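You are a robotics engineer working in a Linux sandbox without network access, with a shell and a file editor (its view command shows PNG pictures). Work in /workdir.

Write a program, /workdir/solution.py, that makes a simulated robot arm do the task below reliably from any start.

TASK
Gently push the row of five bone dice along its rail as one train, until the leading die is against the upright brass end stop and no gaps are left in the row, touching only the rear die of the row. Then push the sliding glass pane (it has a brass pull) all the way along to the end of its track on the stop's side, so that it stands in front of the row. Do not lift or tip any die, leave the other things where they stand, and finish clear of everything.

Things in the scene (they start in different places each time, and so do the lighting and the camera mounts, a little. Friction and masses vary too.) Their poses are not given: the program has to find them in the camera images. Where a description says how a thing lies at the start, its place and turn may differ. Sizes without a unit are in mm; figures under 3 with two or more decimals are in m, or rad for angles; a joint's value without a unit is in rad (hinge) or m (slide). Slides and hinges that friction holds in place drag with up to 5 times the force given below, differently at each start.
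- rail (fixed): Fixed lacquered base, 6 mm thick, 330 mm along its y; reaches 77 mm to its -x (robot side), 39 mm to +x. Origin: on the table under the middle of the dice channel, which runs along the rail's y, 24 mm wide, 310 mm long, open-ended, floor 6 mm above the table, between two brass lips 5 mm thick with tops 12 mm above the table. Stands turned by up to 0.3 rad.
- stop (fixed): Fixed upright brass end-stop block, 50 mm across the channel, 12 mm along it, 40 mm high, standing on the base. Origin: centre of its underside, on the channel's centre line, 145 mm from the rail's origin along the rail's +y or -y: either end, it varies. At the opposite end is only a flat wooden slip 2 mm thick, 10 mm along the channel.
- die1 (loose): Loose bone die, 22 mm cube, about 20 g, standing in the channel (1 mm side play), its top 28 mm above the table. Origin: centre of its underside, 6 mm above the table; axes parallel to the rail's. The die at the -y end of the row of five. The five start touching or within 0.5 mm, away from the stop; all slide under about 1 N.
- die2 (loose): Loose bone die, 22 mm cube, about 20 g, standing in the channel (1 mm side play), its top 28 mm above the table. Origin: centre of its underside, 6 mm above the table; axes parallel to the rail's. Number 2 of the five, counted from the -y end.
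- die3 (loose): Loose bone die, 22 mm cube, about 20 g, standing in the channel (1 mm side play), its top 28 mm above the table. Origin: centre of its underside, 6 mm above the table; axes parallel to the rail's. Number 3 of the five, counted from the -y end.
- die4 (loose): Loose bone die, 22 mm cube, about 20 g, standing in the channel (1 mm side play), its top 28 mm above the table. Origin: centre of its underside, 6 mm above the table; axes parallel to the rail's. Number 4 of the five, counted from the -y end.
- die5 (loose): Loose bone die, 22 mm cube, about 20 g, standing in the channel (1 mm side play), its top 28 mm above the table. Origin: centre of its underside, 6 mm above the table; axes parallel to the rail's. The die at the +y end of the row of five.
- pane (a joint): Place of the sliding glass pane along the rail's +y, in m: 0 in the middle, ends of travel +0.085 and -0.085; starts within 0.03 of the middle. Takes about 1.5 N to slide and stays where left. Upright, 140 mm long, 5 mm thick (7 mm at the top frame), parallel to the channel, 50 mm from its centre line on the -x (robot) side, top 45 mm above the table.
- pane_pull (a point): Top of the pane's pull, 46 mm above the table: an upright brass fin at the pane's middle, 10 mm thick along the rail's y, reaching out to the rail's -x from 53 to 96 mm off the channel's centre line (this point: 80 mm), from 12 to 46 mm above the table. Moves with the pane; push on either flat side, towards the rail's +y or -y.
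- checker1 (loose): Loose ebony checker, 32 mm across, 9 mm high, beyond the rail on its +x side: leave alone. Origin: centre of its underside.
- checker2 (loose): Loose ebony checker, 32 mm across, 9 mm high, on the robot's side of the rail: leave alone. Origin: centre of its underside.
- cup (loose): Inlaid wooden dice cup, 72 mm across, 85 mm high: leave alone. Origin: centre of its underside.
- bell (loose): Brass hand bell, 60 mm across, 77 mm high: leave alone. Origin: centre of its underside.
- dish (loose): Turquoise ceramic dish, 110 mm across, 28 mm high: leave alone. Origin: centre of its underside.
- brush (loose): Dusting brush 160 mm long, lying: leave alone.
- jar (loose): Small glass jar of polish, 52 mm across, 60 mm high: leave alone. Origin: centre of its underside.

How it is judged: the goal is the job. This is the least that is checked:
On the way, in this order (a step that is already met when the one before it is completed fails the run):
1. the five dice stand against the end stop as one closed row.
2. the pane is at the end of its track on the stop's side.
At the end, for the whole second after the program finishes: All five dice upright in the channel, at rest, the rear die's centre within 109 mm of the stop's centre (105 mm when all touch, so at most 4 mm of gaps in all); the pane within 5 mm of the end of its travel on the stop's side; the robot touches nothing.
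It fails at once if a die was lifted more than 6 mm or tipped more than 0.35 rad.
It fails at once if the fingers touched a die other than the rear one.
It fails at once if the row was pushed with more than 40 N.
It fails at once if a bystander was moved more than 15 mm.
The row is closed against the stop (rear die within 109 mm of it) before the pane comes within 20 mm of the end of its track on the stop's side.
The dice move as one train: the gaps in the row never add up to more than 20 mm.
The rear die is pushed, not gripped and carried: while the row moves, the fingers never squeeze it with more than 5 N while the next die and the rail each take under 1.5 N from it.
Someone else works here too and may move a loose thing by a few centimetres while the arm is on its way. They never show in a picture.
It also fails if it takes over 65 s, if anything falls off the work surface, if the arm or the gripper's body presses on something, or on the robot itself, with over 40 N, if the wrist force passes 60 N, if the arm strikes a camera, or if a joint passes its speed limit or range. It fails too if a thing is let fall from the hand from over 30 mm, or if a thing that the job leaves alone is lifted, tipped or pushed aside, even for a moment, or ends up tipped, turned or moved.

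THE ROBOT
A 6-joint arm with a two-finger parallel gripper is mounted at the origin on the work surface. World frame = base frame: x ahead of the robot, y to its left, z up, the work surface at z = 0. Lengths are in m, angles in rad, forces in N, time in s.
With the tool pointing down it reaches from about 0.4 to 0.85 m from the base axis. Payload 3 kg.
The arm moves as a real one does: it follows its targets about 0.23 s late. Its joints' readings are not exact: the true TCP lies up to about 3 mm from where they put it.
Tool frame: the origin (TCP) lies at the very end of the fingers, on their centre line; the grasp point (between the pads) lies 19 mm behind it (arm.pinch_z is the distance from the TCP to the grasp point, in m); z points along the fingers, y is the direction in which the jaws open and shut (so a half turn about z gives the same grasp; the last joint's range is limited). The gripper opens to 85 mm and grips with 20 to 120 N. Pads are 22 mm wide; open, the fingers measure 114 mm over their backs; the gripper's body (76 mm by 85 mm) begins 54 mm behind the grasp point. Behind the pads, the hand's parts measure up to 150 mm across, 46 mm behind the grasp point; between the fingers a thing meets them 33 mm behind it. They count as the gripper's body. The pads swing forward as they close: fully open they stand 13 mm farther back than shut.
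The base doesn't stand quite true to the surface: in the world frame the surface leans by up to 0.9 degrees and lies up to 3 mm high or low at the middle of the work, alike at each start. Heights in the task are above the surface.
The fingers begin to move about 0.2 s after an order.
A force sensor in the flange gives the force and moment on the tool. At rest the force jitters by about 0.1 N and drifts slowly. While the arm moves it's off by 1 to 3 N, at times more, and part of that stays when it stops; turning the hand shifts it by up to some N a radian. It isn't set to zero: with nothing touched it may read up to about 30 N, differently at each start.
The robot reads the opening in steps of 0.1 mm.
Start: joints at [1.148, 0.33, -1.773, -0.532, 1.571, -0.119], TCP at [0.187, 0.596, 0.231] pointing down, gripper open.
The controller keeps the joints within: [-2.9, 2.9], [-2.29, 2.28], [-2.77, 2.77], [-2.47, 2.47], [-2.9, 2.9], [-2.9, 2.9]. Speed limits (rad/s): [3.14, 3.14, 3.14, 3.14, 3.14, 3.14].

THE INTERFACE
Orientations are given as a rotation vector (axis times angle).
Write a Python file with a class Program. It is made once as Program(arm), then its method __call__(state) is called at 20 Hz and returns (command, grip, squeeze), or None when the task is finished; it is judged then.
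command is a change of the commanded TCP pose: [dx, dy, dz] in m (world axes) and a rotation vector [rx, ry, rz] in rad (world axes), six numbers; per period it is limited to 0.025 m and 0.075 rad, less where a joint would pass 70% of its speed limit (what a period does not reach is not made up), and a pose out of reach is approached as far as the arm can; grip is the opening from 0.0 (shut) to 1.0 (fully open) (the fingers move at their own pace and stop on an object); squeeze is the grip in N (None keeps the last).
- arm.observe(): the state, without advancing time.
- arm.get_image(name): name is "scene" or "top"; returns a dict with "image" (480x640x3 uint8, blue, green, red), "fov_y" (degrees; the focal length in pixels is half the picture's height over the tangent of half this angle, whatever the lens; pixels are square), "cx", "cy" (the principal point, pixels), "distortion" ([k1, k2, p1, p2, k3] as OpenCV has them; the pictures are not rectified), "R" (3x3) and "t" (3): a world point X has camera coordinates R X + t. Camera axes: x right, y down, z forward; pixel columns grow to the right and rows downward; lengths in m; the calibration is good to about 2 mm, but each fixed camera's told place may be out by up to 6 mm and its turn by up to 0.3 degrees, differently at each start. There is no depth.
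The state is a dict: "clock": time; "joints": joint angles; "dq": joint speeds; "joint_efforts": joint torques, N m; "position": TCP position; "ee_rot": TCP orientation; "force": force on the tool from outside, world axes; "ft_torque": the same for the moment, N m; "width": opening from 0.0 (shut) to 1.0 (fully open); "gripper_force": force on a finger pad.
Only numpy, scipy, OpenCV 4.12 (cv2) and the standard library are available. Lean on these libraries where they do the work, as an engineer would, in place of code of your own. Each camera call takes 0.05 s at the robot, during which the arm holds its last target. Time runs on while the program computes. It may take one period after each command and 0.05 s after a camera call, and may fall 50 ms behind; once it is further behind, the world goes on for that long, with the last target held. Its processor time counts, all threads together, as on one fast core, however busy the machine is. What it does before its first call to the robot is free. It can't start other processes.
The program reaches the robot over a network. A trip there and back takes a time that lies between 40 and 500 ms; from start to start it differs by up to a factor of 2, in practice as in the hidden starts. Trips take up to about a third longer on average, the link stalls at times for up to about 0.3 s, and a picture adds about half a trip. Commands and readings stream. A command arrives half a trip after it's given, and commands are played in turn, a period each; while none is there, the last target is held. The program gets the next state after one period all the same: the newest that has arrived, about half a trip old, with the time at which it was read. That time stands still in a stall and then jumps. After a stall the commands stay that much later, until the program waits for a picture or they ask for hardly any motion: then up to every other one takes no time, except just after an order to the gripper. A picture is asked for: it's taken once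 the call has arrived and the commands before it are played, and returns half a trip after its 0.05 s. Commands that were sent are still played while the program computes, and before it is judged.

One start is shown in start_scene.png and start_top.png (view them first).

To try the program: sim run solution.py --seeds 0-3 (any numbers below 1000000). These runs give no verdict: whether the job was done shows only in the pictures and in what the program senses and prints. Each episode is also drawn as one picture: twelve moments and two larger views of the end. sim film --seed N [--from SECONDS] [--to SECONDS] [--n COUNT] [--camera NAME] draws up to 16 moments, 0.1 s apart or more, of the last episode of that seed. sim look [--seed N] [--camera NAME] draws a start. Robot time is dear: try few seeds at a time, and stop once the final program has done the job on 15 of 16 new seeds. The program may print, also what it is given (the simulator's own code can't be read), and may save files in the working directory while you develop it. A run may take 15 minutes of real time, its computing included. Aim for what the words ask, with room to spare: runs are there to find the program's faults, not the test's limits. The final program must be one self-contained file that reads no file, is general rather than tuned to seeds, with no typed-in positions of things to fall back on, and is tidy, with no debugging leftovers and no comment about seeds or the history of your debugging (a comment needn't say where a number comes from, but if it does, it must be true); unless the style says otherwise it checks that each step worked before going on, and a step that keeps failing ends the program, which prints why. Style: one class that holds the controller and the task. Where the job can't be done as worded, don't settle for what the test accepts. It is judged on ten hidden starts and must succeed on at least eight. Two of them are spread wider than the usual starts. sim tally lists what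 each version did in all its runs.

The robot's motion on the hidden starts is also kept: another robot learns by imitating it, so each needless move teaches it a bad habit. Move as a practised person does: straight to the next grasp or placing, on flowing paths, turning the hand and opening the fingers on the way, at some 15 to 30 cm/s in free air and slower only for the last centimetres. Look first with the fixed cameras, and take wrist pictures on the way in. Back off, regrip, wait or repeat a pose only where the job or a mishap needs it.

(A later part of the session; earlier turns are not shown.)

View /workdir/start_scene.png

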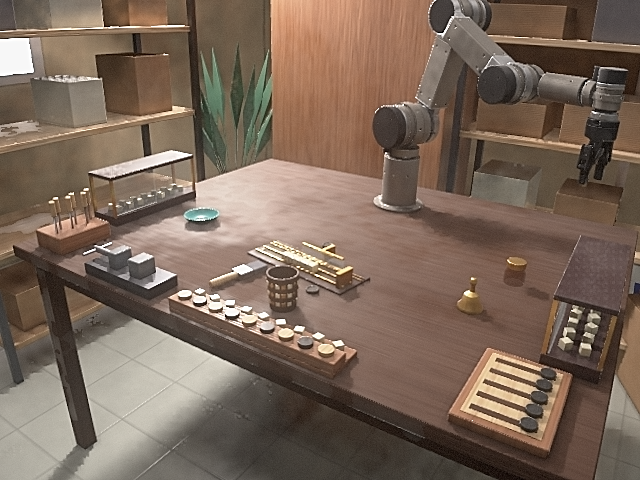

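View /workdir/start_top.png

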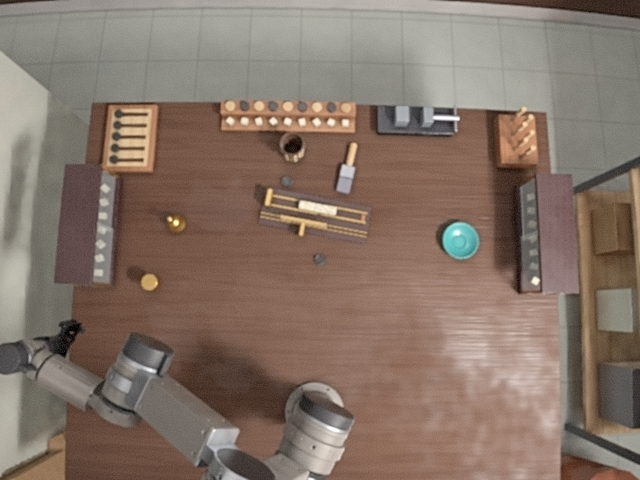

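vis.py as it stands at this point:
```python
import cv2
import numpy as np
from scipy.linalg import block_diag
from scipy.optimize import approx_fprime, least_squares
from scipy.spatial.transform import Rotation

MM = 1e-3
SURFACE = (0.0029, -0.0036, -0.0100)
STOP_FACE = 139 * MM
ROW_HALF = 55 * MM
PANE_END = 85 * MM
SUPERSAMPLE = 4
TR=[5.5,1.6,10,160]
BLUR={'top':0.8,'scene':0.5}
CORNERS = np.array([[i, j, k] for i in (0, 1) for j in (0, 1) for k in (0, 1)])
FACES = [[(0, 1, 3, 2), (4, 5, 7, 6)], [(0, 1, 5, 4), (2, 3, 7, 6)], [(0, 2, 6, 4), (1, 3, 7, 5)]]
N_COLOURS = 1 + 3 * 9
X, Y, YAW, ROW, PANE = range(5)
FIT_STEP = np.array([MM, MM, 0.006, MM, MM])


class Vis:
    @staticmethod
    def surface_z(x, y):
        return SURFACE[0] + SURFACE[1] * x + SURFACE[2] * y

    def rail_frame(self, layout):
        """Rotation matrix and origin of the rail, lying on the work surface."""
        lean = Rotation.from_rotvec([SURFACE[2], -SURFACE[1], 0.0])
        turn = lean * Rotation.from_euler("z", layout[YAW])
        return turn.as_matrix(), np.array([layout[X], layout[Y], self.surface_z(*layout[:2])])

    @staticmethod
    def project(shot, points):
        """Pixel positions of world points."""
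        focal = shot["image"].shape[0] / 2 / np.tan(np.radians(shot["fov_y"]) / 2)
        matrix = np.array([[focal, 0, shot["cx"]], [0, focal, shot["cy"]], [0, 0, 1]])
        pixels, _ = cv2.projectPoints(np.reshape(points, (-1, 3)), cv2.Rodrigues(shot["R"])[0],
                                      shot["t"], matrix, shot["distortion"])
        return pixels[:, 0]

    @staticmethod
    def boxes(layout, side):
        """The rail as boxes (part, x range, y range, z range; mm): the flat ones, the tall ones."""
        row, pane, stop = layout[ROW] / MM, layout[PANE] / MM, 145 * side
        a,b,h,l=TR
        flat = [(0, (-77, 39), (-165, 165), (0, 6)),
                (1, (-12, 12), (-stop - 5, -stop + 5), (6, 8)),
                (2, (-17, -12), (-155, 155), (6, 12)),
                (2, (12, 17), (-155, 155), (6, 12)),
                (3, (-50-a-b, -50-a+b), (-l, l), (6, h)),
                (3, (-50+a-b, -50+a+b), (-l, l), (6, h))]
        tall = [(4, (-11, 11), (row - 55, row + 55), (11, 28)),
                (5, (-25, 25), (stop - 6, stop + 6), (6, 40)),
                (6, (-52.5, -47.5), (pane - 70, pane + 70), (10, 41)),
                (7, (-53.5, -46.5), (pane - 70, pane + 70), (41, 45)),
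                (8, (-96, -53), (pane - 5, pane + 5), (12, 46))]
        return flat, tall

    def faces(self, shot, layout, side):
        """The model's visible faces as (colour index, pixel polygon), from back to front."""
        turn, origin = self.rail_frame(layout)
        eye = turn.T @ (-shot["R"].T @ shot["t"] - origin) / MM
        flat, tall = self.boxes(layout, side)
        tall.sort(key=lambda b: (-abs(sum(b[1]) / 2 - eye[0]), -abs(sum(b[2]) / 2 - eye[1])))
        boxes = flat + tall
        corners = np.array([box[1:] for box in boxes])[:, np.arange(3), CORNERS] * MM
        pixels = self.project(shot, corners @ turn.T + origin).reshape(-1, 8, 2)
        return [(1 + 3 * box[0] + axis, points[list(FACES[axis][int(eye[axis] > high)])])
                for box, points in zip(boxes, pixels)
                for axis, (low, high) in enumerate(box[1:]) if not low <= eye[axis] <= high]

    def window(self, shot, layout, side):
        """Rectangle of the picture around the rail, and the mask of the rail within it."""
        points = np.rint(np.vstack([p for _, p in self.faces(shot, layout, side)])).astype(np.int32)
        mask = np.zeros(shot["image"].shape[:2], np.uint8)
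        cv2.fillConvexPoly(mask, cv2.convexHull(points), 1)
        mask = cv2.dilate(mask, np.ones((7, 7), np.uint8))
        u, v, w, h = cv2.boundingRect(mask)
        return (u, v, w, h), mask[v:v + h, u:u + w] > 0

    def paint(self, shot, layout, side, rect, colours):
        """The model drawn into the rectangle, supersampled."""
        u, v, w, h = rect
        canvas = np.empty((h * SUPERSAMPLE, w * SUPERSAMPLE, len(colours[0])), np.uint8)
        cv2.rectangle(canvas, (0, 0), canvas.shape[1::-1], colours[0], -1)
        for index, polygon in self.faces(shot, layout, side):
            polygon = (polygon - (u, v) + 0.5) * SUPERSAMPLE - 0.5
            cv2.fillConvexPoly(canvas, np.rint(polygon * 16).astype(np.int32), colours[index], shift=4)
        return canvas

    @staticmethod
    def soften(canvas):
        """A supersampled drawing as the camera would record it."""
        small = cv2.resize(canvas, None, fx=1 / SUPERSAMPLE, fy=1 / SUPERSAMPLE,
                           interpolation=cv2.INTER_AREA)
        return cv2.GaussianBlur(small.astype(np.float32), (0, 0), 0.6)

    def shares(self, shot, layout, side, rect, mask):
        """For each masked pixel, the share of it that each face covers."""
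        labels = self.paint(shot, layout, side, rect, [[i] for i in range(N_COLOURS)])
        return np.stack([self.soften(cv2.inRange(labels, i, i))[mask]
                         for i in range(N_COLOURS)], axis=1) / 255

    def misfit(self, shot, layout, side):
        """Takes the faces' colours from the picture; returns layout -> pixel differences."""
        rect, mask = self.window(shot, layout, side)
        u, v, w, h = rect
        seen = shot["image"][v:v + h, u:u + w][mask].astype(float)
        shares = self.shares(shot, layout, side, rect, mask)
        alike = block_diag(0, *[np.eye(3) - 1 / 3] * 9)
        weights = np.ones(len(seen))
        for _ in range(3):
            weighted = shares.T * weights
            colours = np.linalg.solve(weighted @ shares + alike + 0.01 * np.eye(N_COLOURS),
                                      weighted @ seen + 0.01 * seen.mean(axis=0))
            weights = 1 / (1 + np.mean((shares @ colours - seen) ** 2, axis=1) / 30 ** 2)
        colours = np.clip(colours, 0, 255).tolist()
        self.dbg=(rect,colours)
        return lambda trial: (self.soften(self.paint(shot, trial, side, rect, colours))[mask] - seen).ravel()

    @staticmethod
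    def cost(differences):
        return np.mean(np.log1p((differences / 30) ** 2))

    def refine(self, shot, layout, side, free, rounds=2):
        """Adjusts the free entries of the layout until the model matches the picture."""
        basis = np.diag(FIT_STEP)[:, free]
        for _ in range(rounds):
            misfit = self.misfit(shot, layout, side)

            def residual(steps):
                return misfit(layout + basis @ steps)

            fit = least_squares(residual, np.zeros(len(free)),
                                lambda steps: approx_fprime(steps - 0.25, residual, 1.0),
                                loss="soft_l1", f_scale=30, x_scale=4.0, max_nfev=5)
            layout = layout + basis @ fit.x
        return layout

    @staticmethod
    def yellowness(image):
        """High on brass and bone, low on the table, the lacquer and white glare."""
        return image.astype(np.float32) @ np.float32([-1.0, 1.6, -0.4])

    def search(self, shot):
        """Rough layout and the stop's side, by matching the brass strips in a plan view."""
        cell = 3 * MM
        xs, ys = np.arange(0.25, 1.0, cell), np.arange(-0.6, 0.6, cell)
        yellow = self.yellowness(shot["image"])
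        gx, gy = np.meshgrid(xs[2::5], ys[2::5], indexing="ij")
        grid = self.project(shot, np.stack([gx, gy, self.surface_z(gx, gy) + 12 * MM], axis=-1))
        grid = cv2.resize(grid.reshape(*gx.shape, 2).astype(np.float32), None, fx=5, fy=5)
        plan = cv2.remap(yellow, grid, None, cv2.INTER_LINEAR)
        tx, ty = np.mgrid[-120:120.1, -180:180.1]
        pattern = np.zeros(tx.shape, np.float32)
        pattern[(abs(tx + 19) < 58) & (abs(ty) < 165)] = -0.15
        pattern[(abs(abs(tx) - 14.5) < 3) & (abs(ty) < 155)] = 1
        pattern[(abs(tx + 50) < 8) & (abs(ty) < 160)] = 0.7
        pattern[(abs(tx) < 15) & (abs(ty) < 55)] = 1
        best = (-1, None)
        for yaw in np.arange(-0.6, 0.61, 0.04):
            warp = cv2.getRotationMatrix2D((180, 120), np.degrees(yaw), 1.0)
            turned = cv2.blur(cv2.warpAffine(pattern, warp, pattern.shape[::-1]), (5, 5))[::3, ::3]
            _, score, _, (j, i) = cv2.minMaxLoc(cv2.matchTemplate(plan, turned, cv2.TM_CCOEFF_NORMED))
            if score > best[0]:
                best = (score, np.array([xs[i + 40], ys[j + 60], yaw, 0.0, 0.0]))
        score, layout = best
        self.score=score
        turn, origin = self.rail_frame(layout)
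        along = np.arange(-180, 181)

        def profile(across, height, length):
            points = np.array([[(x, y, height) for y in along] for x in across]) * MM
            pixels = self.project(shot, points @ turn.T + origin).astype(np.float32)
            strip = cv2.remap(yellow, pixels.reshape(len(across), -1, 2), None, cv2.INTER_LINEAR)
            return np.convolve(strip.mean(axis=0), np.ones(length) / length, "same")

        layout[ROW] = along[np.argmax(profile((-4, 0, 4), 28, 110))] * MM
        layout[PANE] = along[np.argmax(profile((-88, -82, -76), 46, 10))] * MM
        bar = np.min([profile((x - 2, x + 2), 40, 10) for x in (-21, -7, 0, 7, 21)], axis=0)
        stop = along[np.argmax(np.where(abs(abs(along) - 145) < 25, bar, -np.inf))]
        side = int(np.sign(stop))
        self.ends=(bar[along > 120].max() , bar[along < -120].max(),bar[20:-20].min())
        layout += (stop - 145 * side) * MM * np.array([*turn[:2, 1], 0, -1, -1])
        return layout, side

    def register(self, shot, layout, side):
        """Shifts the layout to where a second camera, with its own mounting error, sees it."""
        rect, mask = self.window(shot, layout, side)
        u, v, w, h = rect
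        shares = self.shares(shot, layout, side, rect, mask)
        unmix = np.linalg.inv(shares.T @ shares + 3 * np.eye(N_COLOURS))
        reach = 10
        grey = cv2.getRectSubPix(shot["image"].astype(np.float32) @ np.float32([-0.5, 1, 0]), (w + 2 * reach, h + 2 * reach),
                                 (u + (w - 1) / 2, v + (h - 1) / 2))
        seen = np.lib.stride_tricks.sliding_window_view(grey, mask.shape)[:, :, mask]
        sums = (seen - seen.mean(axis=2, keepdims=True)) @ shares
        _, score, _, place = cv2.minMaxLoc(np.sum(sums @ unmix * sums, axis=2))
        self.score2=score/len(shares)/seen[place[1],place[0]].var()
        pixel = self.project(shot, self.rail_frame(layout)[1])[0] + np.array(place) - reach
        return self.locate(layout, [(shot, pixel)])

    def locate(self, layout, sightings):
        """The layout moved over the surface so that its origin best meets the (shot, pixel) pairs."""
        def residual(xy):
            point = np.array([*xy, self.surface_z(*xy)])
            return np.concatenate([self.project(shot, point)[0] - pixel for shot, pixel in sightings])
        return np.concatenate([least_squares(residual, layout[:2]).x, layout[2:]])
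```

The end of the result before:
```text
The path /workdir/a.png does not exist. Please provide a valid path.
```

```bash
cd /workdir; python3 -c "
import pickle,cv2,numpy as np
D=pickle.load(open('data/p2.pkl','rb'))
cv2.imwrite('a.png',cv2.resize(np.vstack([np.hstack([D[k][c]['image'][150:310,210:410] for k in('back','open','side')]) for c in(0,1)]),None,fx=3,fy=3,interpolation=cv2.INTER_CUBIC))"
```

View /workdir/a.png

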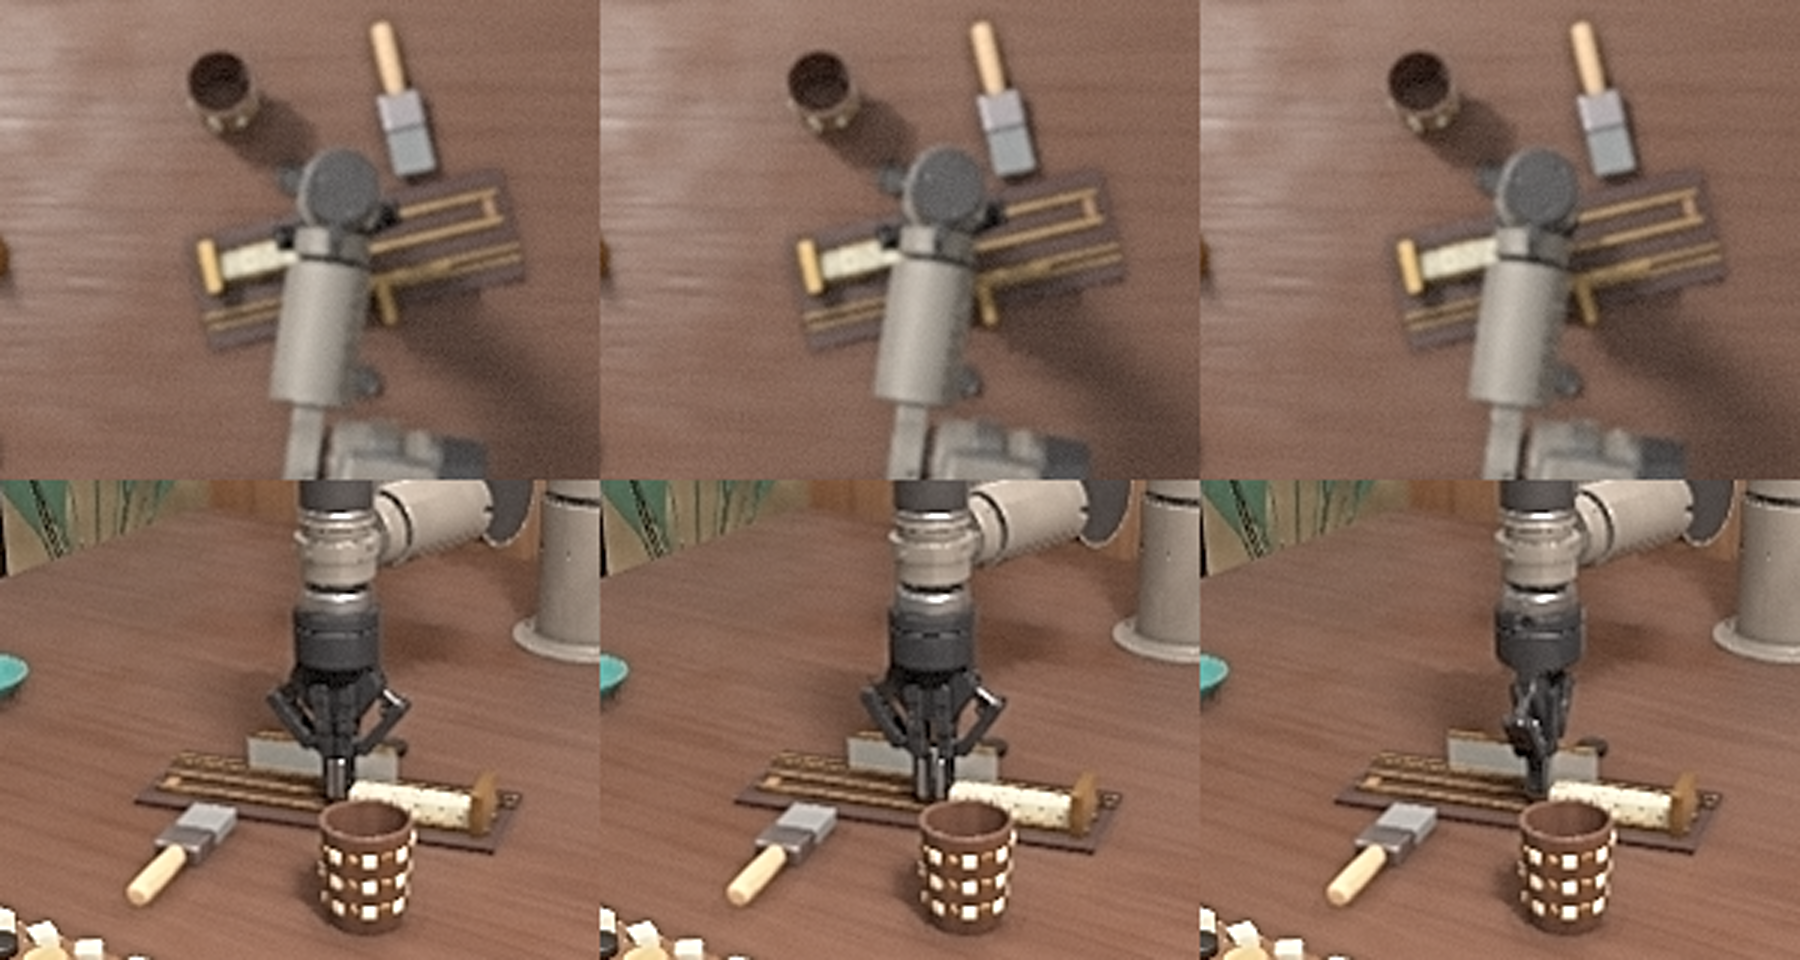

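```bash
cd /workdir; cat > solution.py <<'E'
"""Pushes a row of five dice against its end stop, then slides the glass pane in front of it.

A box model of the rail is fitted to the pictures of both fixed cameras. Both pushes are made
with the back of the shut fingers. The arm is stiff and answers late, so each contact is
predicted, and only the last millimetres are felt out with the wrist's force sensor.
"""
import cv2
import numpy as np
from numpy.lib.stride_tricks import sliding_window_view
from scipy.linalg import block_diag
from scipy.ndimage import gaussian_filter1d, map_coordinates, uniform_filter1d
from scipy.optimize import approx_fprime, least_squares
from scipy.signal import find_peaks
from scipy.spatial.transform import Rotation

MM = 1e-3
PERIOD = 0.05

# The work surface in the base frame, z = a + b x + c y, measured by touching it.
SURFACE = (0.0029, -0.0036, -0.0100)

# Rail coordinates in mm: across the channel, along it towards the stop, above the table.
STOP_CENTRE = 145
STOP_FACE = 139
ROW_LENGTH = 110
PANE_END = 85
PULL_HALF = 5
PULL_ACROSS = -82
FINGER_HALF = 13        # from the TCP to the back of a shut finger
ROW_HEIGHT = 17         # fingertips at the dice's mid height, above the channel's lips
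PULL_HEIGHT = 32
HOP_HEIGHT = 68         # clears the pane
TRAVEL_HEIGHT = 130     # clears the loose things on the table
ROW_RUN_UP = 45         # room behind the row, should someone have shifted it
PULL_RUN_UP = 14
SURVEY_DOUBT = 17       # how far the cameras may misplace the rail
CONTACT_DOUBT = 3       # how far a closely predicted contact may be out

# Speeds in m/s, acceleration in m/s^2, forces in N.
TRAVEL_SPEED = 0.30
HOP_SPEED = 0.16
PUSH_SPEED = 0.06
EASE_SPEED = 0.02
FEEL_SPEED = 0.004
ACCELERATION = 0.45
CONTACT_FORCE = 4.0
ROW_JAM_FORCE = 10.0
PANE_JAM_FORCE = 18.0
SQUEEZE = 20.0

ATTEMPTS = 3
LAST_ATTEMPT_BY = 40.0  # s

# A layout holds the rail's place and turn, and the row's and the pane's place along its +y.
X, Y, YAW, ROW, PANE = range(5)
FIT_STEP = np.array([MM, MM, 0.006, MM, MM])
MIN_RAIL_MATCH = 0.45
MAX_CAMERA_DISAGREEMENT = 0.035
OUTLIER_LEVEL = 30      # grey levels
SUPERSAMPLE = 4
N_PARTS = 9
N_COLOURS = 1 + 3 * N_PARTS     # the table, and three visible faces of each part
CORNERS = np.array([[i, j, k] for i in (0, 1) for j in (0, 1) for k in (0, 1)])
FACES = np.array([[(0, 1, 3, 2), (4, 5, 7, 6)],
                  [(0, 1, 5, 4), (2, 3, 7, 6)],
                  [(0, 2, 6, 4), (1, 3, 7, 5)]])


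class Program:
    """The task and its controller. A step that fails raises RuntimeError with the reason."""

    def __init__(self, arm):
        self.arm = arm
        self.state = arm.observe()
        self.target = np.array(self.state["position"], float)
        self.attitude = Rotation.from_rotvec(self.state["ee_rot"])
        self.home = self.target.copy()
        self.layout = None          # from both cameras
        self.top_layout = None      # as the top camera alone sees it
        self.top_shot = None
        self.side = None            # +1 if the stop is at the rail's +y end, else -1
        self.felt_offset = 0.0      # how much farther the stop was felt than seen, mm
        self.script = self.run()

    def __call__(self, state):
        self.state = state
        return next(self.script, None)

    # ---------------------------------------------------------------- the task

    def run(self):
        """Does the steps in turn; after a mishap, clears the view and takes that step up anew."""
        steps = [self.close_row, self.close_pane]
        for attempt in range(1, ATTEMPTS + 1):
            try:
                self.survey()
                while steps:
                    yield from steps[0]()
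                    steps.pop(0)
            except RuntimeError as mishap:
                yield from self.withdraw()
                if attempt == ATTEMPTS or self.state["clock"] > LAST_ATTEMPT_BY:
                    print(f"Giving up: {mishap}.")
                    return
                print(f"Looking again: {mishap}.")
                if not np.allclose(self.target, self.home):
                    yield from self.move(self.travel_legs(self.home))
            else:
                yield from self.withdraw()
                print("Done.")
                return

    def close_row(self):
        """Comes down behind the rear die and pushes until the row bears on the stop."""
        closed = STOP_FACE - ROW_LENGTH - FINGER_HALF
        behind = self.side * self.layout[ROW] / MM - ROW_LENGTH / 2 - FINGER_HALF
        landing = behind - ROW_RUN_UP
        yield from self.move(self.travel_legs(self.point(0, landing, TRAVEL_HEIGHT))
                             + [(self.point(0, landing, ROW_HEIGHT), HOP_SPEED, 18 * MM),
                                (self.point(0, landing + 20, ROW_HEIGHT), PUSH_SPEED, 0)],
                             end_speed=PUSH_SPEED)
        limit = self.resistance() + ROW_JAM_FORCE
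        yield from self.move([(self.point(0, closed - SURVEY_DOUBT, ROW_HEIGHT), PUSH_SPEED, 0)],
                             start_speed=PUSH_SPEED, limit=limit)

        expected, doubt = self.predict_row_contact(), CONTACT_DOUBT
        if expected is None or abs(expected - closed) > SURVEY_DOUBT:
            print("The gap before the stop cannot be made out: going by touch.")
            expected, doubt = closed, SURVEY_DOUBT
        felt = yield from self.push_home("row", 0, ROW_HEIGHT, expected, doubt, limit, FEEL_SPEED)
        self.felt_offset = felt - closed

    def close_pane(self):
        """Hops over the pane to behind its pull and pushes it to the end of its track."""
        reach = PULL_HALF + FINGER_HALF - self.felt_offset
        landing = self.side * self.layout[PANE] / MM - reach - PULL_RUN_UP
        across, along, height = self.coordinates(self.target)
        if height < HOP_HEIGHT:
            legs = [(self.point(across, along - 6, height + 2), PUSH_SPEED, 4 * MM),
                    (self.point(across, along - 12, HOP_HEIGHT), HOP_SPEED, 30 * MM),
                    (self.point(PULL_ACROSS, landing, HOP_HEIGHT), HOP_SPEED, 25 * MM)]
        else:
            legs = self.travel_legs(self.point(PULL_ACROSS, landing, TRAVEL_HEIGHT))
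        legs += [(self.point(PULL_ACROSS, landing, PULL_HEIGHT), HOP_SPEED, 8 * MM),
                 (self.point(PULL_ACROSS, landing + 9, PULL_HEIGHT), PUSH_SPEED, 0)]
        yield from self.move(legs, end_speed=PUSH_SPEED)
        yield from self.push_home("pane", PULL_ACROSS, PULL_HEIGHT, PANE_END - reach, CONTACT_DOUBT,
                                  self.resistance() + PANE_JAM_FORCE, PUSH_SPEED)

    def push_home(self, name, across, height, expected, doubt, limit, start_speed):
        """Pushes on until a firm stop is felt, checks that it lies where expected, returns where."""
        near = expected - doubt
        start = self.coordinates(self.target)[1]
        legs = [(self.point(across, along, height), speed, 0)
                for along, speed in ((near - 5, PUSH_SPEED), (near, EASE_SPEED),
                                     (expected + doubt + 4, FEEL_SPEED)) if along > start + 0.5]
        sliding = [self.resistance()]
        for target in self.trajectory(legs, start_speed, FEEL_SPEED):
            clock = self.state["clock"]
            yield self.command(target)
            while self.state["clock"] == clock and self.coordinates(target)[1] > near:
                yield self.command(target)      # the link is stalled: do not feel on blindly
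            along, force = self.coordinates(self.state["position"])[1], self.resistance()
            if force > limit or (along > near - 5 and force > np.median(sliding[-10:]) + CONTACT_FORCE):
                break
            if along < near:
                sliding.append(force)
        else:
            raise RuntimeError(f"the {name} met no stop")
        yield self.command(self.point(across, along - 0.5, height))
        if abs(along - expected) > doubt + 1:
            raise RuntimeError(f"the {name} came to a halt {along - expected:+.1f} mm from its end")
        print(f"The {name} is at its end, felt {along - expected:+.1f} mm from where expected.")
        return along

    def withdraw(self):
        """Takes the fingers back from what they were pushing, and up."""
        if np.allclose(self.target, self.home):
            return
        across, along, height = self.coordinates(self.target)
        yield from self.move([(self.point(across, along - 7, height + 2), PUSH_SPEED, 5 * MM),
                              (self.point(across, along - 20, TRAVEL_HEIGHT), TRAVEL_SPEED, 0)])

    # ---------------------------------------------------------------- motion

    def command(self, target, attitude=None):
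        """The order that takes the commanded pose to the given one, fingers shut."""
        attitude = self.attitude if attitude is None else attitude
        change = np.concatenate([target - self.target, (attitude * self.attitude.inv()).as_rotvec()])
        self.target, self.attitude = target, attitude
        return change, 0.0, SQUEEZE

    def move(self, legs, start_speed=0.0, end_speed=0.0, limit=np.inf):
        """Follows the legs, turning the jaws into line with the rail on the way."""
        first = self.attitude
        last = Rotation.from_matrix(self.rail_frame(self.layout)[0] * (1, -1, -1))
        turn = (last * first.inv()).as_rotvec()
        targets = self.trajectory(legs, start_speed, end_speed)
        for count, target in enumerate(targets, 1):
            share = np.sin(np.pi / 2 * min(1.0, count / (0.75 * len(targets)))) ** 2
            yield self.command(target, Rotation.from_rotvec(share * turn) * first)
            if self.resistance() > limit:
                yield self.command(np.array(self.state["position"]))
                raise RuntimeError("something blocks the push")

    def travel_legs(self, goal):
        """Legs to a distant point, bowed outwards if the straight line passes too near the base."""
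        middle = (self.target + goal) / 2
        middle[:2] *= max(1.0, 0.5 / np.linalg.norm(middle[:2]))
        return [(middle, TRAVEL_SPEED, 0.2), (goal, TRAVEL_SPEED, 0.08)]

    def trajectory(self, legs, start_speed, end_speed):
        """One target per period along legs of (end point, speed, rounding of the corner there)."""
        corners = np.array([self.target] + [leg[0] for leg in legs])
        lengths = np.linalg.norm(np.diff(corners, axis=0), axis=1)
        headings = np.diff(corners, axis=0) / lengths[:, None]
        cuts = np.array([0.0] + [leg[2] for leg in legs[:-1]] + [0.0])
        room = np.minimum(1.0, 0.95 * lengths / (cuts[:-1] + cuts[1:] + 1e-9))
        starts = corners[:-1] + headings * (cuts[:-1] * room)[:, None]
        ends = corners[1:] - headings * (cuts[1:] * room)[:, None]

        u = np.linspace(0, 1, 41)[1:, None]
        points, speeds = [corners[:1]], [[start_speed]]
        for i, (corner, speed, _) in enumerate(legs):
            points.append((1 - u) * starts[i] + u * ends[i])
            speeds.append(np.full(len(u), speed))
            if cuts[i + 1] > 0:
                points.append((1 - u) ** 2 * ends[i] + 2 * u * (1 - u) * corner + u ** 2 * starts[i + 1])
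                speeds.append(np.linspace(speed, legs[i + 1][1], len(u)))
        points, speeds = np.vstack(points), np.concatenate(speeds)
        speeds[-1] = end_speed

        steps = np.linalg.norm(np.diff(points, axis=0), axis=1)
        distance = np.append(0.0, np.cumsum(steps))
        speeds = np.sqrt(np.min(speeds ** 2 + 2 * ACCELERATION * abs(distance - distance[:, None]), axis=1))
        times = np.append(0.0, np.cumsum(2 * steps / (speeds[:-1] + speeds[1:])))
        ticks = np.linspace(0, times[-1], int(np.ceil(times[-1] / PERIOD)) + 1)[1:]
        return np.column_stack([np.interp(ticks, times, axis) for axis in points.T])

    def resistance(self):
        """Force on the hand against the direction of pushing, the sensor's offset included."""
        return -self.side * self.rail_frame(self.layout)[0][:, 1] @ self.state["force"]

    # ---------------------------------------------------------------- frames

    @staticmethod
    def surface_z(x, y):
        """Height of the work surface in the world frame."""
        return SURFACE[0] + SURFACE[1] * x + SURFACE[2] * y

    def rail_frame(self, layout):
        """Rotation matrix and origin of the rail, lying on the work surface."""
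        turn = Rotation.from_euler("zyx", [layout[YAW], -SURFACE[1], SURFACE[2]])
        return turn.as_matrix(), np.array([layout[X], layout[Y], self.surface_z(layout[X], layout[Y])])

    def point(self, across, along, height):
        """World point at the given rail coordinates."""
        turn, origin = self.rail_frame(self.layout)
        return origin + turn @ np.array([across, self.side * along, height]) * MM

    def coordinates(self, point):
        """Rail coordinates of a world point."""
        turn, origin = self.rail_frame(self.layout)
        return turn.T @ (point - origin) * (1, self.side, 1) / MM

    @staticmethod
    def project(shot, points):
        """Pixel positions of world points."""
        focal = shot["image"].shape[0] / 2 / np.tan(np.radians(shot["fov_y"]) / 2)
        matrix = np.array([[focal, 0, shot["cx"]], [0, focal, shot["cy"]], [0, 0, 1]])
        pixels, _ = cv2.projectPoints(np.reshape(points, (-1, 3)), cv2.Rodrigues(shot["R"])[0],
                                      shot["t"], matrix, shot["distortion"])
        return pixels[:, 0]

    # ---------------------------------------------------------------- looking

    def survey(self):
        """Finds the rail, the stop's side, the row and the pane."""
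        top = self.arm.get_image("top")
        layout, side = self.find_parts(top, self.find_rail(top))
        layout = self.refine(top, layout, side, [X, Y, YAW, ROW, PANE])
        if max(abs(layout[[ROW, PANE]])) > (PANE_END + 5) * MM:
            raise RuntimeError("the row and the pane are not both to be seen on the rail")
        self.top_shot, self.top_layout = top, layout
        if self.layout is not None:     # the rail itself is fixed
            self.layout[[ROW, PANE]] = layout[[ROW, PANE]]
            return

        # The cameras' mounting errors are independent, so together they place the rail better.
        scene = self.arm.get_image("scene")
        second = self.refine(scene, self.register(scene, layout, side), side, [X, Y])
        views = [(top, layout)]
        if np.linalg.norm(second - layout) < MAX_CAMERA_DISAGREEMENT:
            views.append((scene, second))
        self.side = side
        self.layout = self.locate(layout, [(shot, self.origin_pixel(shot, seen)) for shot, seen in views])

    def find_rail(self, shot):
        """Rough place and turn of the rail, by matching its brass strips in a plan view."""
        xs, ys = np.arange(0.22, 1.0, 3 * MM), np.arange(-0.6, 0.6, 3 * MM)
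        x, y = np.meshgrid(xs[2::5], ys[2::5], indexing="ij")
        grid = self.project(shot, np.stack([x, y, self.surface_z(x, y) + 12 * MM], axis=-1))
        grid = cv2.resize(grid.reshape(*x.shape, 2).astype(np.float32), None, fx=5, fy=5)
        plan = cv2.remap(self.yellowness(shot), grid, None, cv2.INTER_LINEAR)

        across, along = np.mgrid[-120:121, -180:181]
        pattern = np.zeros(across.shape, np.float32)
        pattern[(abs(across + 19) < 58) & (abs(along) < 165)] = -0.15       # base
        pattern[(abs(abs(across) - 14.5) < 3) & (abs(along) < 155)] = 1.0   # lips
        pattern[(abs(across + 50) < 8) & (abs(along) < 160)] = 0.7          # the pane's track
        pattern[(abs(across) < 15) & (abs(along) < 55)] = 1.0               # dice
        matches = []
        for yaw in np.arange(-0.6, 0.61, 0.04):
            warp = cv2.getRotationMatrix2D((180, 120), np.degrees(yaw), 1.0)
            turned = cv2.blur(cv2.warpAffine(pattern, warp, pattern.shape[::-1]), (5, 5))[::3, ::3]
            _, score, _, (j, i) = cv2.minMaxLoc(cv2.matchTemplate(plan, turned, cv2.TM_CCOEFF_NORMED))
            matches.append((score, xs[i] + 120 * MM, ys[j] + 180 * MM, yaw))
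        score, *pose = max(matches)
        if score < MIN_RAIL_MATCH:
            raise RuntimeError("the rail is not to be seen")
        return np.array([*pose, 0.0, 0.0])

    def find_parts(self, shot, layout):
        """Rough layout and the stop's side, from strips of the picture along the rail."""
        yellow, along = self.yellowness(shot), np.arange(-200, 201)

        def profile(across, height, length):
            return uniform_filter1d(self.strip(shot, yellow, layout, across, along, height), length)

        row = along[np.argmax(profile((-4, 0, 4), 28, ROW_LENGTH))]
        pane = along[np.argmax(profile((-88, -82, -76), 46, 10) + profile((-50,), 45, 140))]
        crossbar = np.min([profile((x - 2, x + 2), 40, 10) for x in (-21, -7, 0, 7, 21)], axis=0)
        stop = along[np.argmax(np.where(abs(along) > 100, crossbar, -np.inf))]
        side = int(np.sign(stop))
        shift = stop - side * STOP_CENTRE
        turn, origin = self.rail_frame(layout)
        x, y, _ = origin + turn[:, 1] * shift * MM
        return np.array([x, y, layout[YAW], (row - shift) * MM, (pane - shift) * MM]), side

    def predict_row_contact(self):
        """Where the pushing hand will be when the row meets the stop; None if the gap is hidden."""
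        shot = self.arm.get_image("top")
        hand = self.coordinates(self.arm.observe()["position"])[1]
        along = np.arange(STOP_FACE - 60, STOP_CENTRE, 0.25)

        def profile(view, channel, places, height):
            return self.strip(view, channel, self.top_layout, (-6, -3, 0, 3, 6), self.side * places, height)

        stop_now, stop_before = (profile(view, self.yellowness(view), along[-8:], 40).mean()
                                 for view in (shot, self.top_shot))
        fall = -gaussian_filter1d(profile(shot, shot["image"][:, :, 1], along, 28), 5, order=1)
        edges, _ = find_peaks(fall[along < STOP_FACE], height=max(1.0, 0.4 * fall.max()))
        if len(edges) == 0 or stop_now < 0.6 * stop_before:
            return None
        return hand + STOP_FACE - along[edges[-1]]

    def strip(self, shot, channel, layout, across, along, height):
        """A picture channel sampled along the rail's +y, averaged over lines side by side (mm)."""
        turn, origin = self.rail_frame(layout)
        points = np.stack(np.meshgrid(across, along, [height], indexing="ij"), axis=-1) * MM
        pixels = self.project(shot, points @ turn.T + origin)
        values = map_coordinates(channel, pixels.T[::-1], output=float, order=1)
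        return values.reshape(len(across), -1).mean(axis=0)

    @staticmethod
    def yellowness(shot):
        """A channel that is high on brass and bone, and low on the table and the lacquer."""
        return cv2.transform(shot["image"].astype(np.float32), np.array([[-1.0, 1.6, -0.4]]))

    # ---------------------------------------------------------------- fitting the rail's model

    def refine(self, shot, layout, side, free):
        """Adjusts the free entries of the layout until the model matches the picture."""
        basis = np.diag(FIT_STEP)[:, free]
        for _ in range(2):
            misfit = self.misfit(shot, layout, side)

            def residual(steps):
                return misfit(layout + basis @ steps)

            fit = least_squares(residual, np.zeros(len(free)),
                                lambda steps: approx_fprime(steps - 0.25, residual, 1.0),
                                loss="soft_l1", f_scale=OUTLIER_LEVEL, x_scale=4.0, max_nfev=5)
            layout = layout + basis @ fit.x
        return layout

    def register(self, shot, layout, side, reach=10):
        """Shifts the layout by up to `reach` pixels, to where the model best explains the picture."""
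        rect, mask = self.window(shot, layout, side)
        u, v, w, h = rect
        shares = self.shares(shot, layout, side, rect, mask)
        unmix = np.linalg.inv(shares.T @ shares + 3 * np.eye(N_COLOURS))
        channel = cv2.transform(shot["image"].astype(np.float32), np.array([[-0.5, 1.0, 0.0]]))
        patch = cv2.getRectSubPix(channel, (w + 2 * reach, h + 2 * reach),
                                  (u + (w - 1) / 2, v + (h - 1) / 2))
        seen = sliding_window_view(patch, mask.shape)[:, :, mask]
        sums = (seen - seen.mean(axis=2, keepdims=True)) @ shares
        shift = np.array(cv2.minMaxLoc(np.sum(sums @ unmix * sums, axis=2))[3]) - reach
        return self.locate(layout, [(shot, self.origin_pixel(shot, layout) + shift)])

    def locate(self, layout, sightings):
        """The layout moved over the surface so that its origin best meets the (shot, pixel) pairs."""
        def residual(place):
            moved = np.concatenate([place, layout[YAW:]])
            return np.concatenate([self.origin_pixel(shot, moved) - pixel for shot, pixel in sightings])

        return np.concatenate([least_squares(residual, layout[:YAW]).x, layout[YAW:]])

    def origin_pixel(self, shot, layout):
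        """Where the rail's origin lies in the picture."""
        return self.project(shot, self.rail_frame(layout)[1])[0]

    def misfit(self, shot, layout, side):
        """Takes the faces' colours from the picture; returns a map from layout to pixel errors."""
        rect, mask = self.window(shot, layout, side)
        u, v, w, h = rect
        seen = shot["image"][v:v + h, u:u + w][mask].astype(float)
        shares = self.shares(shot, layout, side, rect, mask)
        # A face that is barely seen takes after the other faces of its part.
        prior = block_diag(0, *[np.eye(3) - 1 / 3] * N_PARTS) + 0.01 * np.eye(N_COLOURS)
        weights = np.ones(len(seen))
        for _ in range(3):
            weighted = shares.T * weights
            colours = np.linalg.solve(weighted @ shares + prior, weighted @ seen)
            weights = 1 / (1 + np.mean((shares @ colours - seen) ** 2, axis=1) / OUTLIER_LEVEL ** 2)
        colours = np.clip(colours, 0, 255).tolist()
        return lambda trial: (self.soften(self.paint(shot, trial, side, rect, colours))[mask] - seen).ravel()

    def window(self, shot, layout, side):
        """Rectangle of the picture around the rail, and the mask of the rail within it."""
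        points = np.vstack([polygon for _, polygon in self.faces(shot, layout, side)])
        mask = np.zeros(shot["image"].shape[:2], np.uint8)
        cv2.fillConvexPoly(mask, cv2.convexHull(np.rint(points).astype(np.int32)), 1)
        mask = cv2.dilate(mask, np.ones((7, 7), np.uint8))
        u, v, w, h = cv2.boundingRect(mask)
        return (u, v, w, h), mask[v:v + h, u:u + w] > 0

    def shares(self, shot, layout, side, rect, mask):
        """For each masked pixel, the share of it that each face covers."""
        labels = self.paint(shot, layout, side, rect, [[i] for i in range(N_COLOURS)])
        return np.stack([self.soften(cv2.inRange(labels, i, i))[mask]
                         for i in range(N_COLOURS)], axis=1) / 255

    def paint(self, shot, layout, side, rect, colours):
        """The model drawn into the rectangle, supersampled."""
        u, v, w, h = rect
        canvas = np.empty((h * SUPERSAMPLE, w * SUPERSAMPLE, len(colours[0])), np.uint8)
        cv2.rectangle(canvas, (0, 0), canvas.shape[1::-1], colours[0], cv2.FILLED)
        for index, polygon in self.faces(shot, layout, side):
            polygon = (polygon - (u, v) + 0.5) * SUPERSAMPLE - 0.5
            cv2.fillConvexPoly(canvas, np.rint(polygon * 16).astype(np.int32), colours[index], shift=4)
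        return canvas

    @staticmethod
    def soften(canvas):
        """A supersampled drawing as a camera would record it."""
        small = cv2.resize(canvas, None, fx=1 / SUPERSAMPLE, fy=1 / SUPERSAMPLE,
                           interpolation=cv2.INTER_AREA)
        return cv2.GaussianBlur(small.astype(np.float32), (0, 0), 0.6)

    def faces(self, shot, layout, side):
        """The model's visible faces as (colour index, pixel polygon), from back to front."""
        turn, origin = self.rail_frame(layout)
        eye = turn.T @ (-shot["R"].T @ shot["t"] - origin) / MM
        flat, tall = self.boxes(layout, side)
        tall.sort(key=lambda box: (-abs(sum(box[1]) / 2 - eye[0]), -abs(sum(box[2]) / 2 - eye[1])))
        boxes = flat + tall
        corners = np.array([box[1:] for box in boxes])[:, np.arange(3), CORNERS] * MM
        pixels = self.project(shot, corners @ turn.T + origin).reshape(-1, 8, 2)
        return [(1 + 3 * box[0] + axis, points[FACES[axis, int(eye[axis] > high)]])
                for box, points in zip(boxes, pixels)
                for axis, (low, high) in enumerate(box[1:]) if not low <= eye[axis] <= high]

    @staticmethod
    def boxes(layout, side):
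        """The model's flat and tall boxes as (part, x range, y range, z range), in mm."""
        row, pane, stop = layout[ROW] / MM, layout[PANE] / MM, side * STOP_CENTRE
        flat = [(0, (-77, 39), (-165, 165), (0, 6)),                        # base
                (1, (-12, 12), (-stop - 5, -stop + 5), (6, 8)),             # slip
                (2, (-17, -12), (-155, 155), (6, 12)),                      # lips
                (2, (12, 17), (-155, 155), (6, 12)),
                (3, (-57, -54), (-160, 160), (6, 10)),                      # the pane's track
                (3, (-46, -43), (-160, 160), (6, 10))]
        tall = [(4, (-11, 11), (row - 55, row + 55), (11, 28)),             # dice
                (5, (-25, 25), (stop - 6, stop + 6), (6, 40)),              # stop
                (6, (-52.5, -47.5), (pane - 70, pane + 70), (10, 41)),      # glass
                (7, (-53.5, -46.5), (pane - 70, pane + 70), (41, 45)),      # top frame
                (8, (-96, -53), (pane - 5, pane + 5), (12, 46))]            # pull
        return flat, tall
E
python3 - <<'E'
s=open('/workdir/solution.py').read()
s=s.replace("""        layout, side = self.find_parts(top, self.find_rail(top))
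""","""        layout, side = self.find_parts(top, self.find_rail(top) if self.layout is None else self.top_layout)
""")
open('/workdir/solution.py','w').write(s)
E
cat > devtail.py <<'E'

import pickle
Base=Program
class Program(Base):
    log=None
    def __call__(s,st):
        if s.log is None: s.log=[]
        r=Base.__call__(s,st)
        if s.layout is not None: s.log.append([st['clock'],*s.coordinates(s.target),*s.coordinates(st['position']),*(s.rail_frame(s.layout)[0].T@st['force']*(1,-s.side,1))])
        return r
    def run(s):
        shots=[];arm=s.arm
        class A:
            observe=staticmethod(arm.observe)
            @staticmethod
            def get_image(n):
                shots.append(arm.get_image(n));return shots[-1]
        s.arm=A
        yield from Base.run(s)
        n=len(s.log);l0=s.layout.copy();t0=s.top_layout.copy()
        T=s.rail_frame(l0)[0]
        print('t',s.state['clock'],'side',s.side,l0.round(4),'felt offset %.1f'%s.felt_offset,'top-fused',(T[:2,:2].T@(t0-l0)[:2]*(1e3,1e3*s.side)).round(1))
        yield from s.move(s.travel_legs(np.array([.3,.48,.2])))
        s.survey(); s.arm.get_image('scene')
        print('END row %.1f (84) pane %.1f (85)'%tuple(s.layout[3:]*s.side*1e3))
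        pickle.dump(dict(log=np.array(s.log[:n]),shots=shots,l=l0,t=t0,side=s.side),open('/workdir/data/r_%.4f.pkl'%l0[0],'wb'))
E
cat solution.py devtail.py > dev.py; sim run dev.py --seeds 0-2; sim run dev.py --seeds 4
```

```text
seed 0: ran (17.87 s, 0.12 s of it while the program computed)
  peaks (forces smoothed over 0.04 s; joint_speed as a share of its limit): {'wrist_N': 14.06, 'joint_speed': 0.23}
  printed:
    The row is at its end, felt -2.5 mm from where expected.
    The pane is at its end, felt -0.3 mm from where expected.
    Done.
    t 13.1417 side -1 [ 0.542  -0.1391 -0.2924  0.0184  0.0307] felt offset 3.4 top-fused [ 5.1 -0.5]
    END row 79.3 (84) pane 84.4 (85)
seed 1: ran (17.11 s, 0.1 s of it while the program computed)
  peaks (forces smoothed over 0.04 s; joint_speed as a share of its limit): {'wrist_N': 17.48, 'joint_speed': 0.25}
  printed:
    The row is at its end, felt -1.7 mm from where expected.
    The pane is at its end, felt -0.8 mm from where expected.
    Done.
    t 12.7583 side -1 [0.5201 0.0037 0.2012 0.0183 0.0193] felt offset 8.1 top-fused [-4.9 -5. ]
    END row 82.8 (84) pane 83.3 (85)
seed 2: ran (17.19 s, 0.12 s of it while the program computed)
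  peaks (forces smoothed over 0.04 s; joint_speed as a share of its limit): {'wrist_N': 17.38, 'joint_speed': 0.19}
  printed:
    The row is at its end, felt -3.7 mm from where expected.
    The pane is at its end, felt -0.3 mm from where expected.
    Done.
    t 12.5917 side -1 [ 0.6065 -0.0338 -0.0324 -0.0217  0.0207] felt offset 7.4 top-fused [1.6 4.6]
    END row 79.8 (84) pane 83.8 (85)
seed 0 drawn, picture: /workdir/pics/film_19_0.png
seed 1 drawn, picture: /workdir/pics/film_19_1.png
seed 2 drawn, picture: /workdir/pics/film_19_2.png
3 run
seed 4: ran (15.93 s, 0.11 s of it while the program computed)
  peaks (forces smoothed over 0.04 s; joint_speed as a share of its limit): {'wrist_N': 12.39, 'joint_speed': 0.31}
  printed:
    The row is at its end, felt -2.6 mm from where expected.
    The pane is at its end, felt -0.1 mm from where expected.
    Done.
    t 11.975 side -1 [ 0.4841  0.149   0.1442 -0.0079  0.0193] felt offset 0.4 top-fused [ 1.5 -1.3]
    END row 81.2 (84) pane 84.9 (85)
seed 4 drawn, picture: /workdir/pics/film_20_4.png
1 run
```

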